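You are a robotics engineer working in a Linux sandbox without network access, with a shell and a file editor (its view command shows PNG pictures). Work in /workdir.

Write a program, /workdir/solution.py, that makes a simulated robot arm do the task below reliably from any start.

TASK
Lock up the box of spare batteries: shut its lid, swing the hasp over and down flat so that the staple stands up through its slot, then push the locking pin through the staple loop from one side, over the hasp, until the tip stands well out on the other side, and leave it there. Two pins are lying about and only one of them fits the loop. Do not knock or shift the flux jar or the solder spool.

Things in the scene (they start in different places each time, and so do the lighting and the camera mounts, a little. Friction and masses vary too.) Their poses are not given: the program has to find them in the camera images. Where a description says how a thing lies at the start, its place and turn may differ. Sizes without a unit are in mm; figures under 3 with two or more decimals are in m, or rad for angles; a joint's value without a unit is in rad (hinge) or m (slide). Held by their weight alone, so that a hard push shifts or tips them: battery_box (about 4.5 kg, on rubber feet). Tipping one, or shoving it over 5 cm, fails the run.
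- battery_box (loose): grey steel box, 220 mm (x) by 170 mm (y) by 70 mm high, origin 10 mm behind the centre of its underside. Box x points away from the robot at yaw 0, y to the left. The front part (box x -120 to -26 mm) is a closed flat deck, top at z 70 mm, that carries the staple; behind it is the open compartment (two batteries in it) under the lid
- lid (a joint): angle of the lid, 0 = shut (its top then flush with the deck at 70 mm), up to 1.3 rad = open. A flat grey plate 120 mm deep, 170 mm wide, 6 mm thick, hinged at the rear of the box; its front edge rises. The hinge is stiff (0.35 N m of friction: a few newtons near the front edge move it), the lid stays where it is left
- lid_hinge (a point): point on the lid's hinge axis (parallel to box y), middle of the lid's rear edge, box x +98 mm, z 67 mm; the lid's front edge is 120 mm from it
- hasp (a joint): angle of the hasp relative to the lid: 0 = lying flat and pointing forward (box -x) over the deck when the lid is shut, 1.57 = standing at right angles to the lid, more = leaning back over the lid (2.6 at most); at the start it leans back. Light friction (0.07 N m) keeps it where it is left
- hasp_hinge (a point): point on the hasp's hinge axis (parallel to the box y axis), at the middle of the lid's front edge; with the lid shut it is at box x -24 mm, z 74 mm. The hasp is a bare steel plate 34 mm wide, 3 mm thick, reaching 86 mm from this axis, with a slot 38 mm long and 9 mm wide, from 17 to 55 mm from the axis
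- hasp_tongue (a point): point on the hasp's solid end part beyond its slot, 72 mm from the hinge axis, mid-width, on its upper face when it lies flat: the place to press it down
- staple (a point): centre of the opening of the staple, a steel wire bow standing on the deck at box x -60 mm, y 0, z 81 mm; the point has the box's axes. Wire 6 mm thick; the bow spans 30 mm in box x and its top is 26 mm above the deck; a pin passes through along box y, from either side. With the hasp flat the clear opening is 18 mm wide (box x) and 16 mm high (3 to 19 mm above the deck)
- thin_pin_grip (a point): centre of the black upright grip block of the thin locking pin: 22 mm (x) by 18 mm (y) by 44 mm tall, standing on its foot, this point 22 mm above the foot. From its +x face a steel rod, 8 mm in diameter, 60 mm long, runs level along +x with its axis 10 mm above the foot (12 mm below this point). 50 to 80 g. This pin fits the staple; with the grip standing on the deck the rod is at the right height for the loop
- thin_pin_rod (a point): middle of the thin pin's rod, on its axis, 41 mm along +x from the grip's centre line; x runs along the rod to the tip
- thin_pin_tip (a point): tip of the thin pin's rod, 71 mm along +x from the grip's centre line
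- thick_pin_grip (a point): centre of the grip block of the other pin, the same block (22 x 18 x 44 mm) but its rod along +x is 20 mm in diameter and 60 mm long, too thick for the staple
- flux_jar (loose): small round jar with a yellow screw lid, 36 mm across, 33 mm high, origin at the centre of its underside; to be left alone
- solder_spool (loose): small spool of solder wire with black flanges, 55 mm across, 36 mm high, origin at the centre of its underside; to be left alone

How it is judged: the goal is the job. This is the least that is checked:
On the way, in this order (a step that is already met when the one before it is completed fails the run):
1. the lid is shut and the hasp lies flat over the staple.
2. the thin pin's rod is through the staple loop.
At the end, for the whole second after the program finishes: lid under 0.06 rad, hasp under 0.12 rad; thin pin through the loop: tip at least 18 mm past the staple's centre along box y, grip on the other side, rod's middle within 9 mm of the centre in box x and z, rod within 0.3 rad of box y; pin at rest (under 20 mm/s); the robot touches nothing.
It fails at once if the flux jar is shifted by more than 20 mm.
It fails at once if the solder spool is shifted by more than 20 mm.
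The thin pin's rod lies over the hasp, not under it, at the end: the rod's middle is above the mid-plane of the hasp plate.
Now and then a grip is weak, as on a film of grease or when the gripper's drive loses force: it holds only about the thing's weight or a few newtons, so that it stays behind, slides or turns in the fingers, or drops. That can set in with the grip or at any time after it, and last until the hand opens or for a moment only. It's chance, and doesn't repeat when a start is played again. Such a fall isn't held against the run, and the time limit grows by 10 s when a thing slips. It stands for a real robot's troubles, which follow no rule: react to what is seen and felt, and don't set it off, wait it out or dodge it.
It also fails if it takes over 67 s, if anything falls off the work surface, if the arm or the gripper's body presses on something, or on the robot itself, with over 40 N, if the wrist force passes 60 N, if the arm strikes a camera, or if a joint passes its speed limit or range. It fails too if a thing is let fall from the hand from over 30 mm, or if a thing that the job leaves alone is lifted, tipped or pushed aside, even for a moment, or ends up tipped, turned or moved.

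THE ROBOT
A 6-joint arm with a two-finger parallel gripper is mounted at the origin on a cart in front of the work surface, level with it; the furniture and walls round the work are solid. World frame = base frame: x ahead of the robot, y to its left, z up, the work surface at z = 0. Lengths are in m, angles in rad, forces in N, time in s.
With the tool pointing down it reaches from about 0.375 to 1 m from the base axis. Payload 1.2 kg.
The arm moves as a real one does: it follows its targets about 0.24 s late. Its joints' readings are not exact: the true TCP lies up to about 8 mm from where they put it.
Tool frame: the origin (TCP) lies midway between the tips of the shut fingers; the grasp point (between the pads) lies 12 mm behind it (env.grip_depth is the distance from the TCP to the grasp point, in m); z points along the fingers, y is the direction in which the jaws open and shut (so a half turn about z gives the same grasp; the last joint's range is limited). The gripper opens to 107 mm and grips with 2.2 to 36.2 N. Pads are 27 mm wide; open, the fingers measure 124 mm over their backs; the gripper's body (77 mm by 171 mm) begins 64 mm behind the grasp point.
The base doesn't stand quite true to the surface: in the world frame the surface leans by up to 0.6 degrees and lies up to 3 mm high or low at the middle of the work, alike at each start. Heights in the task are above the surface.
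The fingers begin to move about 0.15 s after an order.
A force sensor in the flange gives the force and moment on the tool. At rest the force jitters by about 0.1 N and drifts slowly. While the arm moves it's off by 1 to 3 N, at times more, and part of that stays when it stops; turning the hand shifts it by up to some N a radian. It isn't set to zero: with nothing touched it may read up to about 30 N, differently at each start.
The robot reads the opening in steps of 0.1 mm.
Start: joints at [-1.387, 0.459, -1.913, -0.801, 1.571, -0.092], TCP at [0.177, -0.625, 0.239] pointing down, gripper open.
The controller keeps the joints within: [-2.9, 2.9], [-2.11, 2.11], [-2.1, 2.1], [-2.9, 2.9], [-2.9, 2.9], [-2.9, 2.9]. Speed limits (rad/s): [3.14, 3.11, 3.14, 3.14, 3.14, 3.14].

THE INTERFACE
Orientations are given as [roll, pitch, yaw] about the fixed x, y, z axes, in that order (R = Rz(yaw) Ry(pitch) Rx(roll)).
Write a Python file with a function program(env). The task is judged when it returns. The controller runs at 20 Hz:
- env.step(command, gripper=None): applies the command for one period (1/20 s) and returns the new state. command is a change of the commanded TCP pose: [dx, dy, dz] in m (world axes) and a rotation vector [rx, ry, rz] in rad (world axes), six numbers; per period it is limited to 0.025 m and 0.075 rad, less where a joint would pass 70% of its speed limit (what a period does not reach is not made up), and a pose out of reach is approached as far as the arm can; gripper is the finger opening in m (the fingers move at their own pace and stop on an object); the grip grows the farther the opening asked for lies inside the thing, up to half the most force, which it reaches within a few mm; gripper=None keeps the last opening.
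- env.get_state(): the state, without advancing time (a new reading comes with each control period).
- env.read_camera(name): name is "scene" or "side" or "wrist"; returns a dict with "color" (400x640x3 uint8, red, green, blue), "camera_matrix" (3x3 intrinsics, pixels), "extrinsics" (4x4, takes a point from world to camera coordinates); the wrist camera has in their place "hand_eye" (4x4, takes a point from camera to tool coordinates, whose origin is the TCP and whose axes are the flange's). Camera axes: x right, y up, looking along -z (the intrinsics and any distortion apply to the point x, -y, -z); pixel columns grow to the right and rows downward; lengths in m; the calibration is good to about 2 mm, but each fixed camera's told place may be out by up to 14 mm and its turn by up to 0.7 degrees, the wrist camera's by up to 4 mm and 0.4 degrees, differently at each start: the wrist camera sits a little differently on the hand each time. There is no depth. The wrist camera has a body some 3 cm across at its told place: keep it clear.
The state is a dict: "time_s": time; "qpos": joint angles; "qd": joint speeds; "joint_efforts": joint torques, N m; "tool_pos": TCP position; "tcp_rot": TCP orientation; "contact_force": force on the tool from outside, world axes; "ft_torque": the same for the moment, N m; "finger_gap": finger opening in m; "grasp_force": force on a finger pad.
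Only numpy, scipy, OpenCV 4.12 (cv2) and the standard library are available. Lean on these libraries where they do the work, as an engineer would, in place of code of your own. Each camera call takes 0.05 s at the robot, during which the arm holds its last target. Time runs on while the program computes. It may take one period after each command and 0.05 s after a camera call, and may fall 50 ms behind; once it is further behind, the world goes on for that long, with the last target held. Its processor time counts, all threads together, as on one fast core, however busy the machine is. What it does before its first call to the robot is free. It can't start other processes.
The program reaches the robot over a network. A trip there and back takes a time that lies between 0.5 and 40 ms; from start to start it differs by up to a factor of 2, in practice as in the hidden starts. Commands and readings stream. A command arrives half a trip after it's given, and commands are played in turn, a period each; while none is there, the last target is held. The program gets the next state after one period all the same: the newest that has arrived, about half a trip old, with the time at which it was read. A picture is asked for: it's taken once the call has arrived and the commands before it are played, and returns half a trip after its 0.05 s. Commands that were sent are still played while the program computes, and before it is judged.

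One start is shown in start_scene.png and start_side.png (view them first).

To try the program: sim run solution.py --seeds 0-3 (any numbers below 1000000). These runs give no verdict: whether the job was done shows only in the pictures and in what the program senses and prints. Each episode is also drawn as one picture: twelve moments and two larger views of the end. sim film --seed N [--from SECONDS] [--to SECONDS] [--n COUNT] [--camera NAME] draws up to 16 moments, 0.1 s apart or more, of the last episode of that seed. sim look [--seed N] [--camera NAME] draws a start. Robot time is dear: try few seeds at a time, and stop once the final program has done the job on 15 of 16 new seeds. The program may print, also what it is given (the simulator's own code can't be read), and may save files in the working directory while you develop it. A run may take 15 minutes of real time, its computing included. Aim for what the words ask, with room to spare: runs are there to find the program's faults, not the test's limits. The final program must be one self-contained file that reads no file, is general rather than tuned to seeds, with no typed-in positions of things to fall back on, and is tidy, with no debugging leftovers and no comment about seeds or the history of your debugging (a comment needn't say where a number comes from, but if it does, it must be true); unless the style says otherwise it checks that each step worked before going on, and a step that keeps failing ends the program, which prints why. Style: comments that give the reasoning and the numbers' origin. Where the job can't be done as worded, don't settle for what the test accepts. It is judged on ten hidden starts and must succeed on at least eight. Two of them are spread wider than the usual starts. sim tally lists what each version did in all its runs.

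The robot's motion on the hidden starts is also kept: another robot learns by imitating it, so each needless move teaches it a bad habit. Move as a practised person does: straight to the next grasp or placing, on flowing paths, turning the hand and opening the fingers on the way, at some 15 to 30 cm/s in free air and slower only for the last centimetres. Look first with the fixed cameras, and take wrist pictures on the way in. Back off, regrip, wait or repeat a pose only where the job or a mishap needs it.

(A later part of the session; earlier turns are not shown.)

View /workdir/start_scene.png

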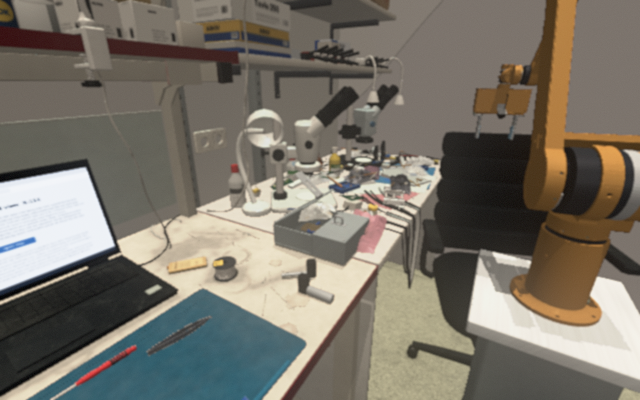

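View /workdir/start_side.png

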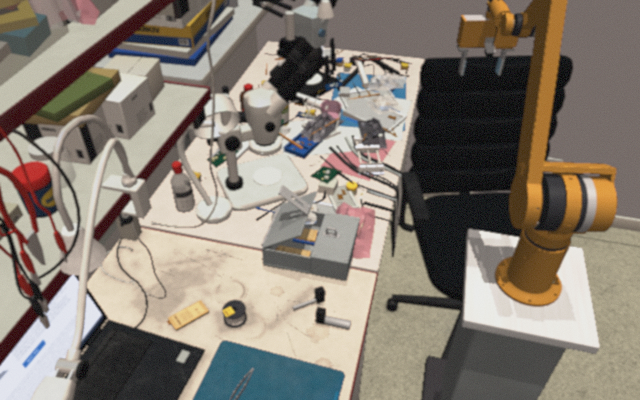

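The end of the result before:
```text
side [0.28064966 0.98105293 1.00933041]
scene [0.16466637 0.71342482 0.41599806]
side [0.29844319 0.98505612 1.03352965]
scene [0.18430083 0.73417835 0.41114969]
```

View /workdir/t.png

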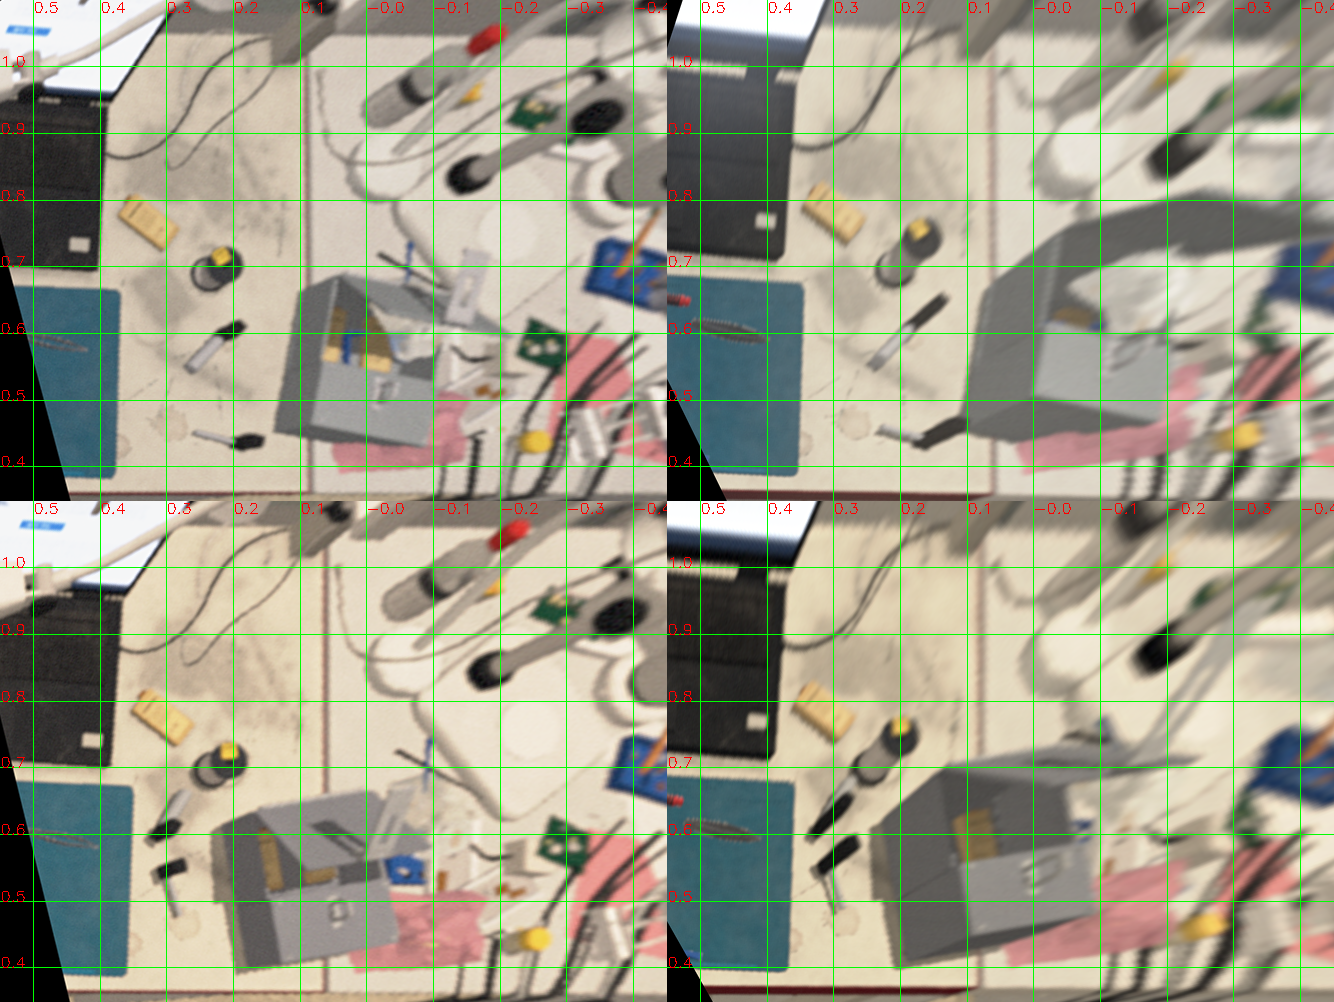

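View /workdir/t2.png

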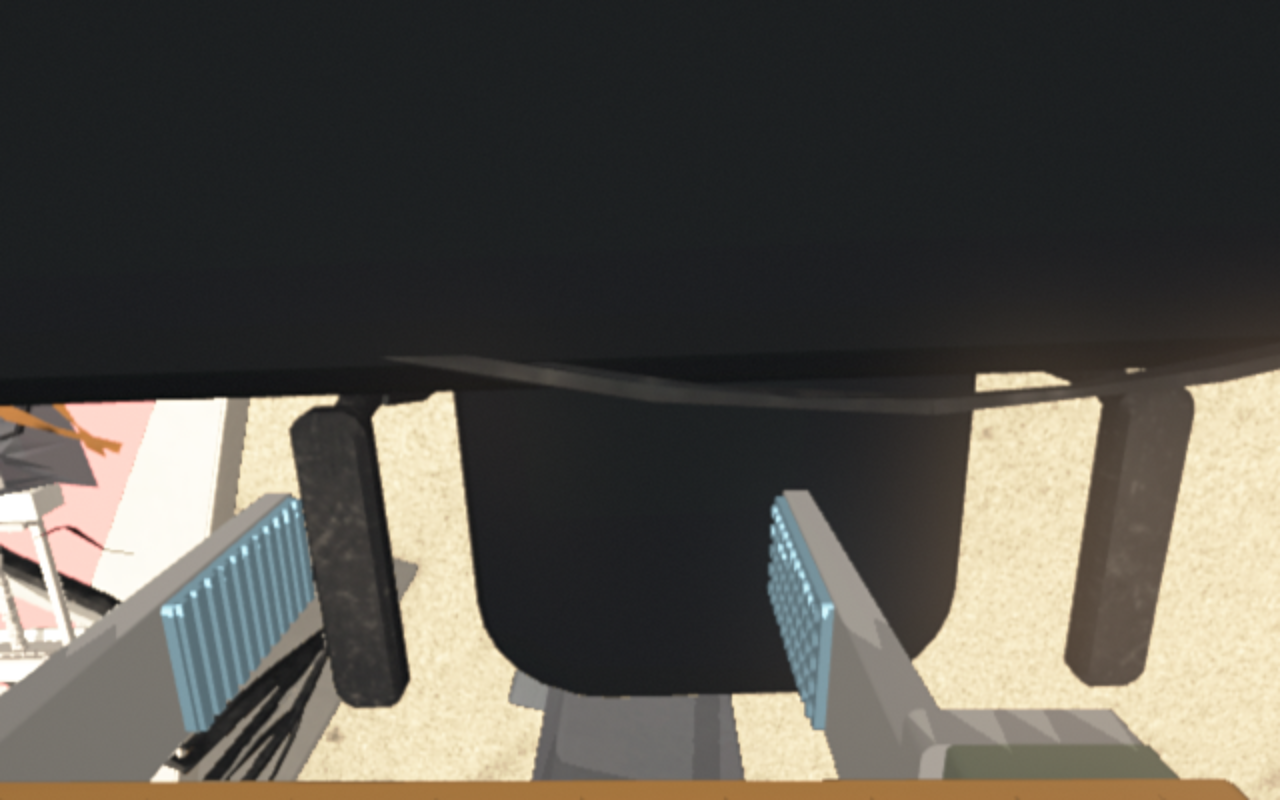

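```bash
cd /workdir; cat > fly.py <<'E'
import numpy as np, pickle, time
from scipy.spatial.transform import Rotation as Ro
def program(env):
    s=env.get_state(); log=[]; pics=[]
    d={n:env.read_camera(n) for n in ('scene','side')}
    cur=np.r_[s['tool_pos'],s['tcp_rot'][2]]
    def snap(tag):
        a=env.get_state(); c=env.read_camera('wrist'); b=env.get_state(); pics.append((tag,a,b,c,len(log)))
    def go(p,T,g=None,hold=12,every=0):
        nonlocal cur
        p=np.array(p);p0=cur.copy();n=int(T*20)
        for i in range(1,n+hold+1):
            u=min(1,i/n);q=p0+(p-p0)*(3*u*u-2*u**3);dd=q-cur;cur=q
            s=env.step([*dd[:3],0,0,dd[3]],g);log.append((cur.copy(),s))
            if every and i%every==0 and i<n: snap('mov')
    go([.47,-.25,.27,-1.57],2.2,0.0,0)
    go([.53,.03,.27,-1.57],1.6,every=8);snap('a')
    go([.53,.13,.24,-1.57],.8);snap('b')
    go([.53,.28,.20,-1.57],1.2,.05);snap('c')
    go([.53,.28,.12,0],1.6,.05);snap('d')
    go([.53,.28,.12,1.57],1.6,.05);snap('e')
    d.update(log=log,pics=pics)
    pickle.dump(d,open('data/fly_%d.pkl'%(time.time()*1000),'wb'))
E
sim run fly.py --seeds 0-3; cat > v.py <<'E'
import pickle,glob,cv2,numpy as np
fs=sorted(glob.glob('data/fly_*.pkl'))
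rows=[]
for f in fs:
    d=pickle.load(open(f,'rb'))
    rows.append(np.hstack([p[3]['color'][...,::-1] for p in d['pics'] if p[0] in 'abd']))
cv2.imwrite('t.png',np.vstack(rows))
for p in d['pics']: print(p[0],p[1]['time_s'],p[2]['time_s'],p[1]['tool_pos'],p[2]['tool_pos'])
for c,s in d['log'][::3]: print(round(s['time_s'],3),c.round(4),s['tool_pos'].round(4),s['tcp_rot'].round(3),s['qpos'].round(2),s['contact_force'].round(1),round(s['finger_gap'],4))
E
python3 v.py
```

View /workdir/t.png

```text
seed 0: ran (13.93 s)
  peaks (forces smoothed over 0.04 s; joint_speed as a share of its limit): {'wrist_N': 1.08, 'joint_speed': 0.45}
seed 1: ran (13.92 s)
  peaks (forces smoothed over 0.04 s; joint_speed as a share of its limit): {'wrist_N': 1.08, 'joint_speed': 0.45}
seed 2: ran (13.96 s)
  peaks (forces smoothed over 0.04 s; joint_speed as a share of its limit): {'wrist_N': 1.08, 'joint_speed': 0.45}
seed 3: ran (13.92 s)
  peaks (forces smoothed over 0.04 s; joint_speed as a share of its limit): {'wrist_N': 1.08, 'joint_speed': 0.45}
seed 0 drawn, picture: /workdir/pics/film_16_0.png
seed 1 drawn, picture: /workdir/pics/film_16_1.png
seed 2 drawn, picture: /workdir/pics/film_16_2.png
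seed 3 drawn, picture: /workdir/pics/film_16_3.png
4 run
mov 2.7167 2.7833 [ 0.48762006 -0.2614802   0.28392631] [ 0.48950323 -0.25374055  0.28385586]
mov 3.1833 3.25 [ 0.51135835 -0.1942964   0.29054947] [ 0.51610001 -0.17929051  0.29147391]
mov 3.65 3.7167 [ 0.53680735 -0.09477727  0.29339128] [ 0.53937539 -0.07910994  0.29315011]
a 4.7167 4.7833 [0.55495836 0.00412862 0.29091613] [0.55498465 0.00425804 0.29091025]
b 6.1833 6.25 [0.55511299 0.10405509 0.26115202] [0.55509629 0.1041994  0.2610722 ]
c 8.05 8.1167 [0.55514906 0.25416531 0.22114865] [0.55512761 0.25428204 0.22107872]
d 10.3167 10.3833 [0.55514682 0.25466147 0.1411283 ] [0.55511193 0.25464644 0.14105827]
e 12.5833 12.65 [0.55806757 0.25590696 0.14283663] [0.55806929 0.25591916 0.14284078]
0.167 [ 0.1774 -0.6246  0.2383 -1.2954] [ 0.1769 -0.6251  0.2383] [-3.141e+00  1.000e-03 -1.295e+00] [-1.39  0.46 -1.91 -0.8   1.57 -0.09] [ -0.6  -4.9 -20.1] 0.1067
0.317 [ 0.1838 -0.6164  0.239  -1.3014] [ 0.1771 -0.6249  0.2384] [-3.142e+00  1.000e-03 -1.296e+00] [-1.39  0.46 -1.91 -0.8   1.57 -0.09] [ -0.6  -5.2 -20.4] 0.1043
0.467 [ 0.1968 -0.5997  0.2404 -1.3137] [ 0.1807 -0.6202  0.2386] [-3.142e+00  1.000e-03 -1.300e+00] [-1.38  0.45 -1.92 -0.8   1.57 -0.08] [ -0.3  -5.5 -20.3] 0.0772
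0.617 [ 0.2155 -0.5758  0.2424 -1.3312] [ 0.1904 -0.6081  0.2397] [-3.142e+00  1.000e-03 -1.309e+00] [-1.36  0.44 -1.95 -0.81  1.57 -0.05] [ -0.5  -5.  -20.5] 0.0459
0.767 [ 0.2386 -0.5462  0.2449 -1.3528] [ 0.206  -0.5889  0.2417] [ 3.142  0.    -1.322] [-1.33  0.42 -1.98 -0.82  1.57 -0.01] [ -0.9  -6.5 -20.7] 0.0145
0.917 [ 0.265  -0.5124  0.2478 -1.3776] [ 0.2263 -0.5634  0.244 ] [ 3.142 -0.    -1.341] [-1.29  0.39 -2.02 -0.84  1.57  0.05] [ -0.9  -6.7 -20.2] 0.0006
1.067 [ 0.2937 -0.4757  0.2509 -1.4045] [ 0.2508 -0.5329  0.2468] [ 3.142  0.    -1.363] [-1.23  0.36 -2.06 -0.85  1.57  0.13] [ -1.2  -6.2 -19.5] 0.0004
1.217 [ 0.3235 -0.4376  0.2541 -1.4325] [ 0.28   -0.5023  0.2522] [ 3.141e+00  2.000e-03 -1.388e+00] [-1.17  0.33 -2.09 -0.84  1.57  0.22] [ -1.5  -6.  -20. ] 0.0004
1.367 [ 0.3533 -0.3994  0.2573 -1.4605] [ 0.3134 -0.4729  0.2602] [ 3.14   0.005 -1.415] [-1.09  0.3  -2.1  -0.82  1.57  0.32] [ -1.   -6.3 -21.4] 0.0004
1.517 [ 0.3819 -0.3627  0.2605 -1.4874] [ 0.3478 -0.442   0.2683] [ 3.139  0.007 -1.442] [-1.01  0.28 -2.1  -0.8   1.57  0.43] [  0.3  -5.2 -20.4] 0.0004
1.667 [ 0.4084 -0.3289  0.2633 -1.5122] [ 0.3803 -0.4086  0.2745] [ 3.138  0.009 -1.469] [-0.93  0.27 -2.1  -0.78  1.57  0.54] [ -1.9  -5.7 -20.6] 0.0004
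1.817 [ 0.4315 -0.2993  0.2658 -1.5338] [ 0.4096 -0.3749  0.279 ] [ 3.138  0.011 -1.495] [-0.85  0.26 -2.1  -0.77  1.57  0.64] [ -0.2  -5.  -21.4] 0.0004
1.967 [ 0.4501 -0.2755  0.2678 -1.5513] [ 0.4344 -0.3426  0.2814] [ 3.137  0.014 -1.518] [-0.78  0.25 -2.1  -0.76  1.58  0.74] [ -0.5  -5.2 -19.7] 0.0004
2.117 [ 0.4632 -0.2587  0.2693 -1.5636] [ 0.4537 -0.3138  0.2817] [ 3.133  0.018 -1.537] [-0.72  0.25 -2.1  -0.75  1.58  0.82] [ -1.   -5.3 -20.7] 0.0004
2.267 [ 0.4696 -0.2506  0.27   -1.5696] [ 0.4694 -0.2924  0.2832] [ 3.133  0.018 -1.552] [-0.67  0.25 -2.09 -0.75  1.58  0.88] [ -0.2  -5.9 -20.2] 0.0004
2.417 [ 0.4707 -0.2469  0.27   -1.57  ] [ 0.4795 -0.2792  0.2849] [ 3.134  0.018 -1.562] [-0.64  0.25 -2.08 -0.74  1.58  0.92] [ -1.2  -5.5 -19.9] 0.0004
2.567 [ 0.4739 -0.2316  0.27   -1.57  ] [ 0.4841 -0.2723  0.285 ] [ 3.133  0.018 -1.568] [-0.62  0.25 -2.08 -0.74  1.58  0.94] [ -1.   -6.3 -20.2] 0.0004
2.717 [ 0.4794 -0.2062  0.27   -1.57  ] [ 0.4876 -0.2615  0.2839] [ 3.131  0.02  -1.571] [-0.6   0.25 -2.09 -0.74  1.58  0.97] [ -0.9  -6.5 -20.2] 0.0004
2.933 [ 0.4864 -0.1735  0.27   -1.57  ] [ 0.4958 -0.2366  0.2864] [ 3.133  0.018 -1.57 ] [-0.56  0.23 -2.1  -0.74  1.58  1.01] [ -1.4  -5.8 -20.9] 0.0004
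3.083 [ 0.4944 -0.1361  0.27   -1.57  ] [ 0.5045 -0.2144  0.289 ] [ 3.134  0.018 -1.571] [-0.52  0.23 -2.1  -0.74  1.58  1.05] [ -0.6  -6.6 -20.2] 0.0004
3.3 [ 0.5028 -0.0969  0.27   -1.57  ] [ 0.5195 -0.168   0.2921] [ 3.132  0.019 -1.569] [-0.43  0.22 -2.1  -0.73  1.58  1.14] [ -0.5  -6.2 -19.7] 0.0004
3.45 [ 0.511  -0.0586  0.27   -1.57  ] [ 0.527  -0.1395  0.2932] [ 3.131  0.02  -1.57 ] [-0.37  0.22 -2.1  -0.73  1.59  1.19] [ -1.4  -5.7 -20.1] 0.0004
3.6 [ 0.5184 -0.024   0.27   -1.57  ] [ 0.5346 -0.1066  0.2934] [ 3.131  0.02  -1.57 ] [-0.31  0.22 -2.1  -0.73  1.59  1.26] [ -0.9  -6.4 -19.6] 0.0004
3.817 [ 0.5245  0.0042  0.27   -1.57  ] [ 0.542  -0.0588  0.292 ] [ 3.127  0.022 -1.568] [-0.23  0.22 -2.1  -0.72  1.59  1.34] [ -1.3  -5.2 -19.5] 0.0004
3.967 [ 0.5285  0.0231  0.27   -1.57  ] [ 0.5458 -0.0355  0.2909] [ 3.124  0.023 -1.569] [-0.18  0.22 -2.09 -0.72  1.59  1.39] [ -0.6  -6.  -20.4] 0.0004
4.117 [ 0.53  0.03  0.27 -1.57] [ 0.5507 -0.0151  0.2909] [ 3.124  0.023 -1.569] [-0.14  0.23 -2.08 -0.72  1.59  1.42] [ -1.3  -6.2 -19.5] 0.0004
4.267 [ 0.53  0.03  0.27 -1.57] [ 0.5535 -0.0023  0.2907] [ 3.124  0.023 -1.569] [-0.12  0.24 -2.08 -0.72  1.59  1.45] [  0.   -5.7 -20.3] 0.0004
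4.417 [ 0.53  0.03  0.27 -1.57] [0.5545 0.0023 0.2908] [ 3.124  0.022 -1.57 ] [-0.11  0.24 -2.08 -0.72  1.59  1.46] [  0.1  -5.9 -19.4] 0.0004
4.567 [ 0.53  0.03  0.27 -1.57] [0.5549 0.0036 0.2909] [ 3.124  0.022 -1.571] [-0.11  0.24 -2.07 -0.72  1.59  1.46] [ -0.3  -5.5 -19.5] 0.0004
4.717 [ 0.53  0.03  0.27 -1.57] [0.555  0.0041 0.2909] [ 3.124  0.022 -1.571] [-0.11  0.24 -2.07 -0.72  1.59  1.46] [ -0.   -5.8 -19.4] 0.0004
4.933 [ 0.53    0.0392  0.2672 -1.57  ] [0.555  0.0047 0.2908] [ 3.124  0.022 -1.571] [-0.11  0.24 -2.07 -0.72  1.59  1.46] [ -0.2  -6.1 -19.5] 0.0004
5.083 [ 0.53    0.0616  0.2605 -1.57  ] [0.5555 0.0098 0.2898] [ 3.125  0.022 -1.571] [-0.1   0.24 -2.08 -0.73  1.59  1.47] [ -0.3  -6.5 -20.6] 0.0004
5.233 [ 0.53    0.0893  0.2522 -1.57  ] [0.5554 0.0254 0.2849] [ 3.125  0.022 -1.571] [-0.07  0.25 -2.08 -0.74  1.59  1.5 ] [ -1.   -6.2 -20.2] 0.0004
5.383 [ 0.53    0.1144  0.2447 -1.57  ] [0.5555 0.0488 0.2777] [ 3.124  0.023 -1.57 ] [-0.03  0.26 -2.09 -0.76  1.59  1.54] [ -1.2  -5.8 -21.2] 0.0004
5.533 [ 0.53    0.1289  0.2403 -1.57  ] [0.5554 0.0737 0.27  ] [ 3.124  0.023 -1.569] [ 0.02  0.28 -2.09 -0.78  1.59  1.58] [ -1.6  -5.6 -20.1] 0.0004
5.683 [ 0.53  0.13  0.24 -1.57] [0.5552 0.0926 0.2642] [ 3.123  0.023 -1.568] [ 0.05  0.29 -2.09 -0.8   1.59  1.62] [ -0.5  -6.2 -20.3] 0.0004
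5.833 [ 0.53  0.13  0.24 -1.57] [0.5551 0.1008 0.2618] [ 3.124  0.022 -1.569] [ 0.06  0.3  -2.09 -0.8   1.59  1.63] [ -0.9  -5.9 -19.5] 0.0004
5.983 [ 0.53  0.13  0.24 -1.57] [0.5551 0.1032 0.2614] [ 3.125  0.022 -1.57 ] [ 0.07  0.3  -2.09 -0.81  1.59  1.64] [ -1.2  -5.8 -19.8] 0.0004
6.133 [ 0.53  0.13  0.24 -1.57] [0.5551 0.1039 0.2612] [ 3.125  0.022 -1.571] [ 0.07  0.3  -2.09 -0.81  1.59  1.64] [ -0.9  -5.7 -20. ] 0.0004
6.35 [ 0.53    0.133   0.2392 -1.57  ] [0.5551 0.1044 0.261 ] [ 3.124  0.022 -1.571] [ 0.07  0.3  -2.09 -0.81  1.59  1.64] [ -0.7  -5.8 -19.9] 0.0004
6.5 [ 0.53    0.1468  0.2355 -1.57  ] [0.555  0.1063 0.2605] [ 3.125  0.022 -1.571] [ 0.07  0.3  -2.09 -0.81  1.59  1.64] [ -1.4  -6.9 -20.5] 0.0104
6.65 [ 0.53    0.1689  0.2296 -1.57  ] [0.5547 0.115  0.2579] [ 3.124  0.022 -1.571] [ 0.09  0.31 -2.09 -0.81  1.59  1.66] [ -1.   -6.5 -20.6] 0.0404
6.8 [ 0.53    0.1956  0.2225 -1.57  ] [0.555  0.1321 0.2535] [ 3.124  0.022 -1.571] [ 0.12  0.32 -2.09 -0.82  1.6   1.69] [  0.3  -6.1 -20.4] 0.0496
6.95 [ 0.53    0.2236  0.215  -1.57  ] [0.5553 0.1554 0.2473] [ 3.124  0.022 -1.57 ] [ 0.16  0.34 -2.08 -0.84  1.6   1.73] [ -0.7  -6.  -19.8] 0.0499
7.1 [ 0.53    0.2492  0.2082 -1.57  ] [0.5554 0.1817 0.2402] [ 3.124  0.022 -1.57 ] [ 0.2   0.36 -2.07 -0.85  1.6   1.77] [ -1.2  -5.9 -19.7] 0.0501
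7.25 [ 0.53    0.2689  0.203  -1.57  ] [0.5554 0.2077 0.2332] [ 3.124  0.022 -1.569] [ 0.25  0.39 -2.06 -0.86  1.6   1.82] [ -1.6  -6.2 -19.9] 0.0501
7.4 [ 0.53    0.2792  0.2002 -1.57  ] [0.5553 0.23   0.2272] [ 3.124  0.022 -1.569] [ 0.28  0.41 -2.05 -0.87  1.6   1.85] [ -1.1  -5.6 -20.1] 0.0501
7.55 [ 0.53  0.28  0.2  -1.57] [0.5551 0.2451 0.2231] [ 3.124  0.022 -1.569] [ 0.31  0.42 -2.04 -0.88  1.6   1.88] [ -1.1  -6.1 -19.8] 0.0501
7.7 [ 0.53  0.28  0.2  -1.57] [0.5551 0.2515 0.2216] [ 3.124  0.022 -1.57 ] [ 0.32  0.43 -2.03 -0.88  1.6   1.89] [ -0.7  -5.8 -20.8] 0.0501
7.85 [ 0.53  0.28  0.2  -1.57] [0.5552 0.2534 0.2214] [ 3.125  0.023 -1.571] [ 0.32  0.43 -2.03 -0.88  1.6   1.89] [ -1.1  -5.9 -20.5] 0.0501
8.0 [ 0.53  0.28  0.2  -1.57] [0.5552 0.254  0.2212] [ 3.125  0.023 -1.571] [ 0.32  0.43 -2.03 -0.88  1.6   1.89] [ -0.6  -6.4 -20.3] 0.0501
8.217 [ 0.53    0.28    0.1991 -1.5524] [0.5551 0.2544 0.221 ] [ 3.124  0.023 -1.57 ] [ 0.32  0.43 -2.03 -0.88  1.6   1.89] [ -0.9  -6.1 -20.1] 0.0501
8.367 [ 0.53    0.28    0.1948 -1.467 ] [0.5552 0.2546 0.2206] [ 3.125  0.023 -1.558] [ 0.32  0.43 -2.03 -0.88  1.6   1.88] [ -1.1  -5.9 -19.9] 0.0501
8.517 [ 0.53    0.28    0.1875 -1.3247] [0.5557 0.2549 0.2183] [ 3.126  0.023 -1.503] [ 0.32  0.44 -2.03 -0.89  1.6   1.83] [ -0.8  -6.3 -19.9] 0.0501
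8.667 [ 0.53    0.28    0.1781 -1.141 ] [0.5557 0.2549 0.2129] [ 3.126  0.023 -1.396] [ 0.32  0.45 -2.03 -0.9   1.6   1.72] [ -0.2  -5.2 -19.8] 0.0501
8.817 [ 0.53    0.28    0.1675 -0.9314] [0.5557 0.2549 0.2049] [ 3.126  0.023 -1.243] [ 0.32  0.46 -2.04 -0.91  1.59  1.57] [ -0.1  -5.7 -19.9] 0.0501
8.967 [ 0.53    0.28    0.1563 -0.7115] [0.5557 0.2549 0.1952] [ 3.126  0.022 -1.054] [ 0.33  0.48 -2.04 -0.93  1.59  1.38] [ -0.5  -4.8 -20.3] 0.0501
9.117 [ 0.53    0.28    0.1453 -0.4968] [0.5557 0.2549 0.1845] [ 3.126  0.022 -0.846] [ 0.33  0.5  -2.05 -0.95  1.59  1.17] [  0.   -4.4 -19.2] 0.0501
9.267 [ 0.53    0.28    0.1354 -0.3027] [0.5557 0.2549 0.1735] [ 3.126  0.022 -0.634] [ 0.33  0.52 -2.06 -0.98  1.58  0.96] [  0.1  -3.8 -20.3] 0.0501
9.417 [ 0.53    0.28    0.1274 -0.1449] [0.5556 0.2549 0.1631] [ 3.126  0.022 -0.432] [ 0.33  0.54 -2.06 -1.    1.57  0.76] [ -0.9  -3.3 -19.8] 0.0501
9.567 [ 0.53    0.28    0.122  -0.0388] [0.5556 0.2549 0.154 ] [ 3.125  0.022 -0.257] [ 0.33  0.55 -2.07 -1.02  1.57  0.59] [ -0.2  -2.9 -19.9] 0.0501
9.717 [0.53 0.28 0.12 0.  ] [0.5555 0.2549 0.147 ] [ 3.125  0.022 -0.123] [ 0.33  0.57 -2.07 -1.04  1.57  0.46] [  0.1  -2.7 -19.3] 0.0501
9.867 [0.53 0.28 0.12 0.  ] [0.5554 0.2549 0.1429] [ 3.125  0.022 -0.045] [ 0.33  0.57 -2.08 -1.05  1.56  0.38] [ -0.9  -2.2 -20.3] 0.0501
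10.017 [0.53 0.28 0.12 0.  ] [0.5554 0.2548 0.1416] [ 3.125  0.022 -0.015] [ 0.33  0.58 -2.08 -1.06  1.56  0.35] [ -1.2  -2.5 -20.2] 0.0501
10.167 [0.53 0.28 0.12 0.  ] [0.5552 0.2547 0.1413] [ 3.125  0.022 -0.004] [ 0.33  0.58 -2.08 -1.06  1.56  0.34] [ -0.9  -2.4 -20.2] 0.0501
10.317 [0.53 0.28 0.12 0.  ] [0.5551 0.2547 0.1411] [ 3.124e+00  2.200e-02 -1.000e-03] [ 0.33  0.58 -2.08 -1.06  1.56  0.34] [ -0.7  -2.4 -20.8] 0.0501
10.533 [0.53   0.28   0.12   0.0388] [0.5551 0.2546 0.141 ] [3.124e+00 2.200e-02 1.000e-03] [ 0.33  0.58 -2.08 -1.06  1.56  0.33] [ -1.   -2.7 -20.4] 0.0501
10.683 [0.53   0.28   0.12   0.1449] [0.5551 0.2546 0.1409] [3.124 0.022 0.025] [ 0.34  0.58 -2.08 -1.06  1.56  0.31] [ -0.8  -1.8 -20.4] 0.0501
10.833 [0.53   0.28   0.12   0.3027] [0.5551 0.2546 0.1409] [3.124 0.022 0.097] [ 0.34  0.58 -2.08 -1.06  1.56  0.24] [ -1.6  -3.  -19.8] 0.0501
10.983 [0.53   0.28   0.12   0.4968] [0.5551 0.2546 0.1409] [3.124 0.022 0.221] [ 0.34  0.58 -2.08 -1.06  1.56  0.12] [ -1.2  -2.  -19.9] 0.0501
11.133 [0.53   0.28   0.12   0.7115] [0.5551 0.2546 0.1409] [3.124 0.022 0.387] [ 0.34  0.58 -2.08 -1.07  1.55 -0.05] [ -1.9  -1.4 -20. ] 0.0501
11.283 [0.53   0.28   0.12   0.9314] [0.5551 0.2546 0.1409] [3.125 0.022 0.584] [ 0.34  0.58 -2.08 -1.07  1.55 -0.24] [ -3.   -0.9 -18.9] 0.0501
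11.433 [0.53  0.28  0.12  1.141] [0.555  0.2546 0.1409] [3.125 0.022 0.795] [ 0.34  0.58 -2.09 -1.08  1.55 -0.45] [ -2.7  -1.1 -19.8] 0.0501
11.583 [0.53   0.28   0.12   1.3247] [0.555  0.2546 0.1409] [3.125 0.022 1.006] [ 0.34  0.58 -2.09 -1.09  1.54 -0.66] [ -2.7  -1.7 -21.2] 0.0501
11.733 [0.53  0.28  0.12  1.467] [0.555  0.2546 0.1409] [3.125 0.022 1.201] [ 0.34  0.58 -2.09 -1.1   1.54 -0.86] [ -3.5  -1.3 -19.9] 0.0501
11.883 [0.53   0.28   0.12   1.5524] [0.5562 0.2551 0.1416] [3.123 0.021 1.364] [ 0.34  0.58 -2.1  -1.11  1.54 -1.02] [ -4.1  -2.7 -20. ] 0.0501
12.033 [0.53 0.28 0.12 1.57] [0.5573 0.2555 0.1423] [3.12  0.021 1.48 ] [ 0.34  0.58 -2.1  -1.12  1.54 -1.14] [ -3.8  -2.9 -20.1] 0.0501
12.183 [0.53 0.28 0.12 1.57] [0.5579 0.2557 0.1427] [3.119 0.021 1.539] [ 0.34  0.58 -2.1  -1.12  1.54 -1.2 ] [ -4.2  -2.  -20.2] 0.0501
12.333 [0.53 0.28 0.12 1.57] [0.558  0.2558 0.1428] [3.119 0.021 1.561] [ 0.34  0.58 -2.1  -1.12  1.54 -1.22] [ -4.2  -2.6 -20.4] 0.0501
12.483 [0.53 0.28 0.12 1.57] [0.5581 0.2559 0.1428] [3.119 0.021 1.567] [ 0.34  0.58 -2.1  -1.12  1.54 -1.23] [ -4.3  -2.8 -20.3] 0.0501
```

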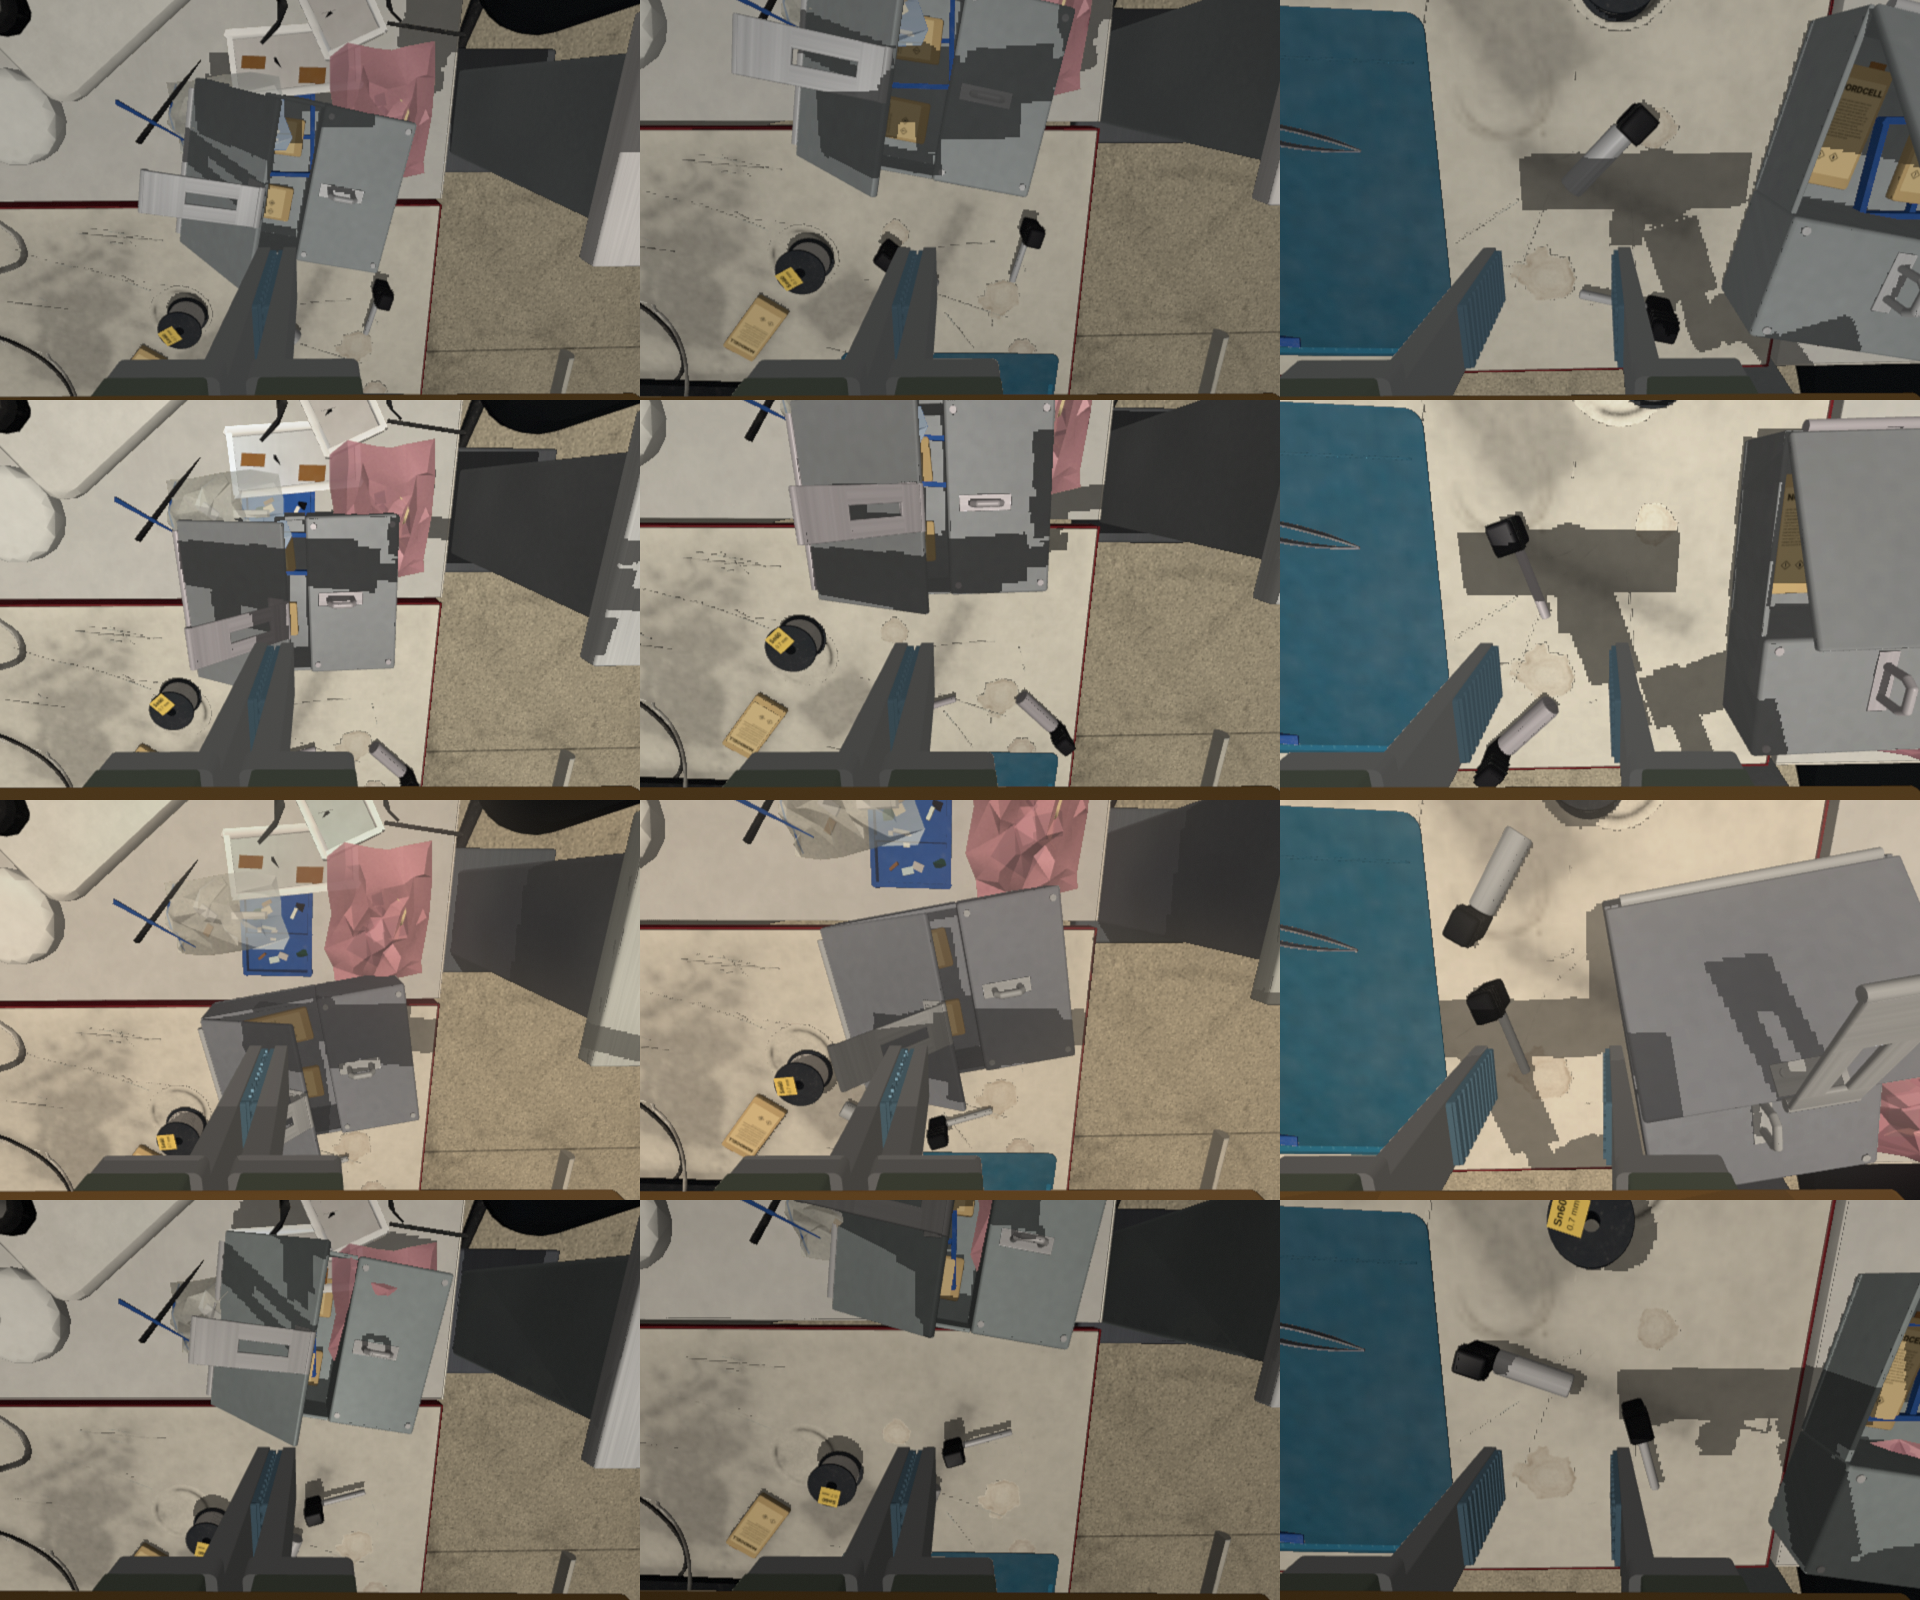

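```bash
cd /workdir; cat > kin.py <<'E'
import pickle,glob,numpy as np
from scipy.spatial.transform import Rotation as Ro
from scipy.optimize import least_squares
d=pickle.load(open(sorted(glob.glob('data/fly_*.pkl'))[0],'rb'))
Q=np.array([s['qpos'] for c,s in d['log']]);P=np.array([s['tool_pos'] for c,s in d['log']]);R=Ro.from_euler('xyz',[s['tcp_rot'] for c,s in d['log']])
print(Q.min(0),Q.max(0))
import itertools
ax={'x':[1,0,0],'y':[0,1,0],'z':[0,0,1]}
best=[]
for a5,s5,a6,s6 in itertools.product('xyz',(1,-1),'xyz',(1,-1)):
    A=Ro.from_rotvec(np.outer(Q[:,0],[0,0,1]))*Ro.from_rotvec(np.outer(Q[:,1]-Q[:,2]+Q[:,3],[0,1,0]))*Ro.from_rotvec(np.outer(s5*Q[:,4],ax[a5]))*Ro.from_rotvec(np.outer(s6*Q[:,5],ax[a6]))
    D=A.inv()*R; e=(D*D.mean().inv()).magnitude().max(); best.append((e,a5,s5,a6,s6,D.mean().as_matrix().round(3)))
best.sort(key=lambda b:b[0]);print(best[:3])
e,a5,s5,a6,s6,_=best[0]
R1=Ro.from_rotvec(np.outer(Q[:,0],[0,0,1]));Y=lambda a:Ro.from_rotvec(np.outer(a,[0,1,0]))
R2=R1*Y(Q[:,1]);R3=R1*Y(Q[:,1]-Q[:,2]);R4=R1*Y(Q[:,1]-Q[:,2]+Q[:,3]);R5=R4*Ro.from_rotvec(np.outer(s5*Q[:,4],ax[a5]))
M=np.concatenate([R1.as_matrix(),R2.as_matrix()[:,:,[0,2]],R3.as_matrix()[:,:,[0,2]],R4.as_matrix()[:,:,[0,2]],R.as_matrix()],2).reshape(-1,12)
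x,res,rk,sv=np.linalg.lstsq(M,P.ravel(),rcond=None);print(x.round(4),np.abs(M@x-P.ravel()).max(),sv)
E
python3 kin.py
```

View /workdir/pics/film_16_0.png

```text
[-1.38739916  0.21718622 -2.09537497 -1.11988429  1.54289057 -1.22770221] [ 0.34179086  0.58058774 -1.9132763  -0.72091412  1.59758755  1.89186872]
[(np.float64(1.3018518929051675e-15), 'z', 1, 'y', -1, array([[-0., -1., -0.],
       [ 0.,  0., -1.],
       [ 1., -0.,  0.]])), (np.float64(0.02835968273125048), 'y', 1, 'z', 1, array([[-1.   , -0.   ,  0.016],
       [ 0.   , -1.   ,  0.011],
       [ 0.016,  0.011,  1.   ]])), (np.float64(0.028359682731250863), 'y', -1, 'z', -1, array([[ 1.   , -0.   , -0.011],
       [-0.   , -1.   , -0.016],
       [-0.011,  0.016, -1.   ]]))]
[-0.      0.06    0.2636  0.      0.5184  0.      0.3792 -0.      0.1538
 -0.     -0.      0.2178] 7.771561172376096e-16 [34.5681077  32.85475555 20.04865096 10.79749767  8.90292736  2.05264266
  1.79045324  0.42990771  0.42924621  0.1052725   0.09557715  0.07833047]
```

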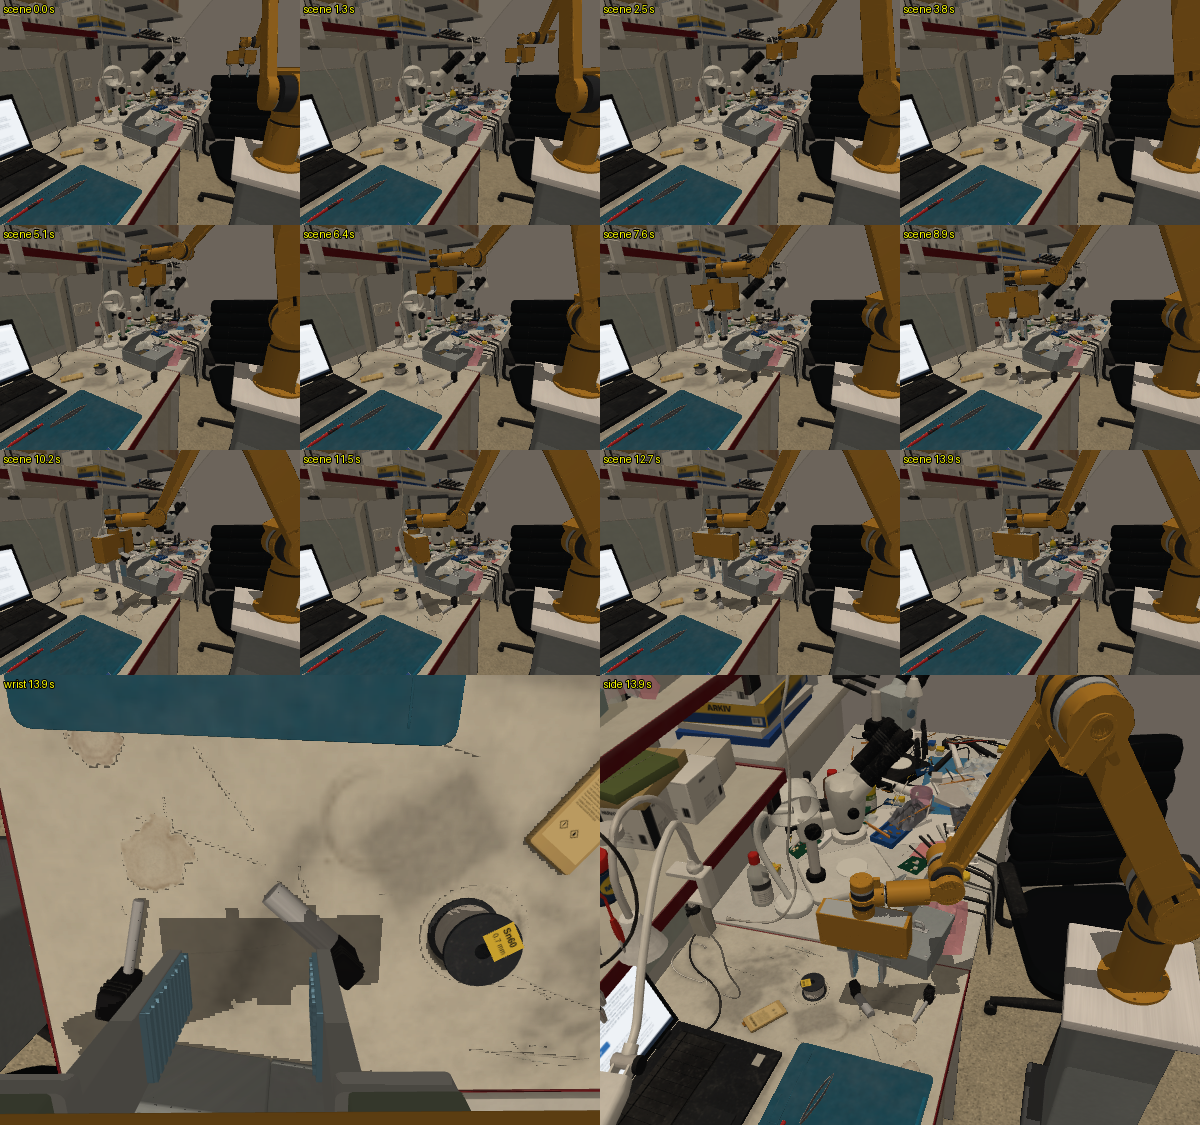

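```bash
cd /workdir; cat > tri.py <<'E'
import pickle,glob,cv2,numpy as np
d=pickle.load(open(sorted(glob.glob('data/start_*.pkl'))[0],'rb'))
a=cv2.resize(d['scene']['color'][40:240,190:450,::-1],None,fx=4,fy=4,interpolation=cv2.INTER_CUBIC)
b=cv2.resize(d['side']['color'][20:220,160:420,::-1],None,fx=4,fy=4,interpolation=cv2.INTER_CUBIC)
cv2.imwrite('t.png',np.hstack([a,b]))
E
python3 tri.py
```

View /workdir/t.png

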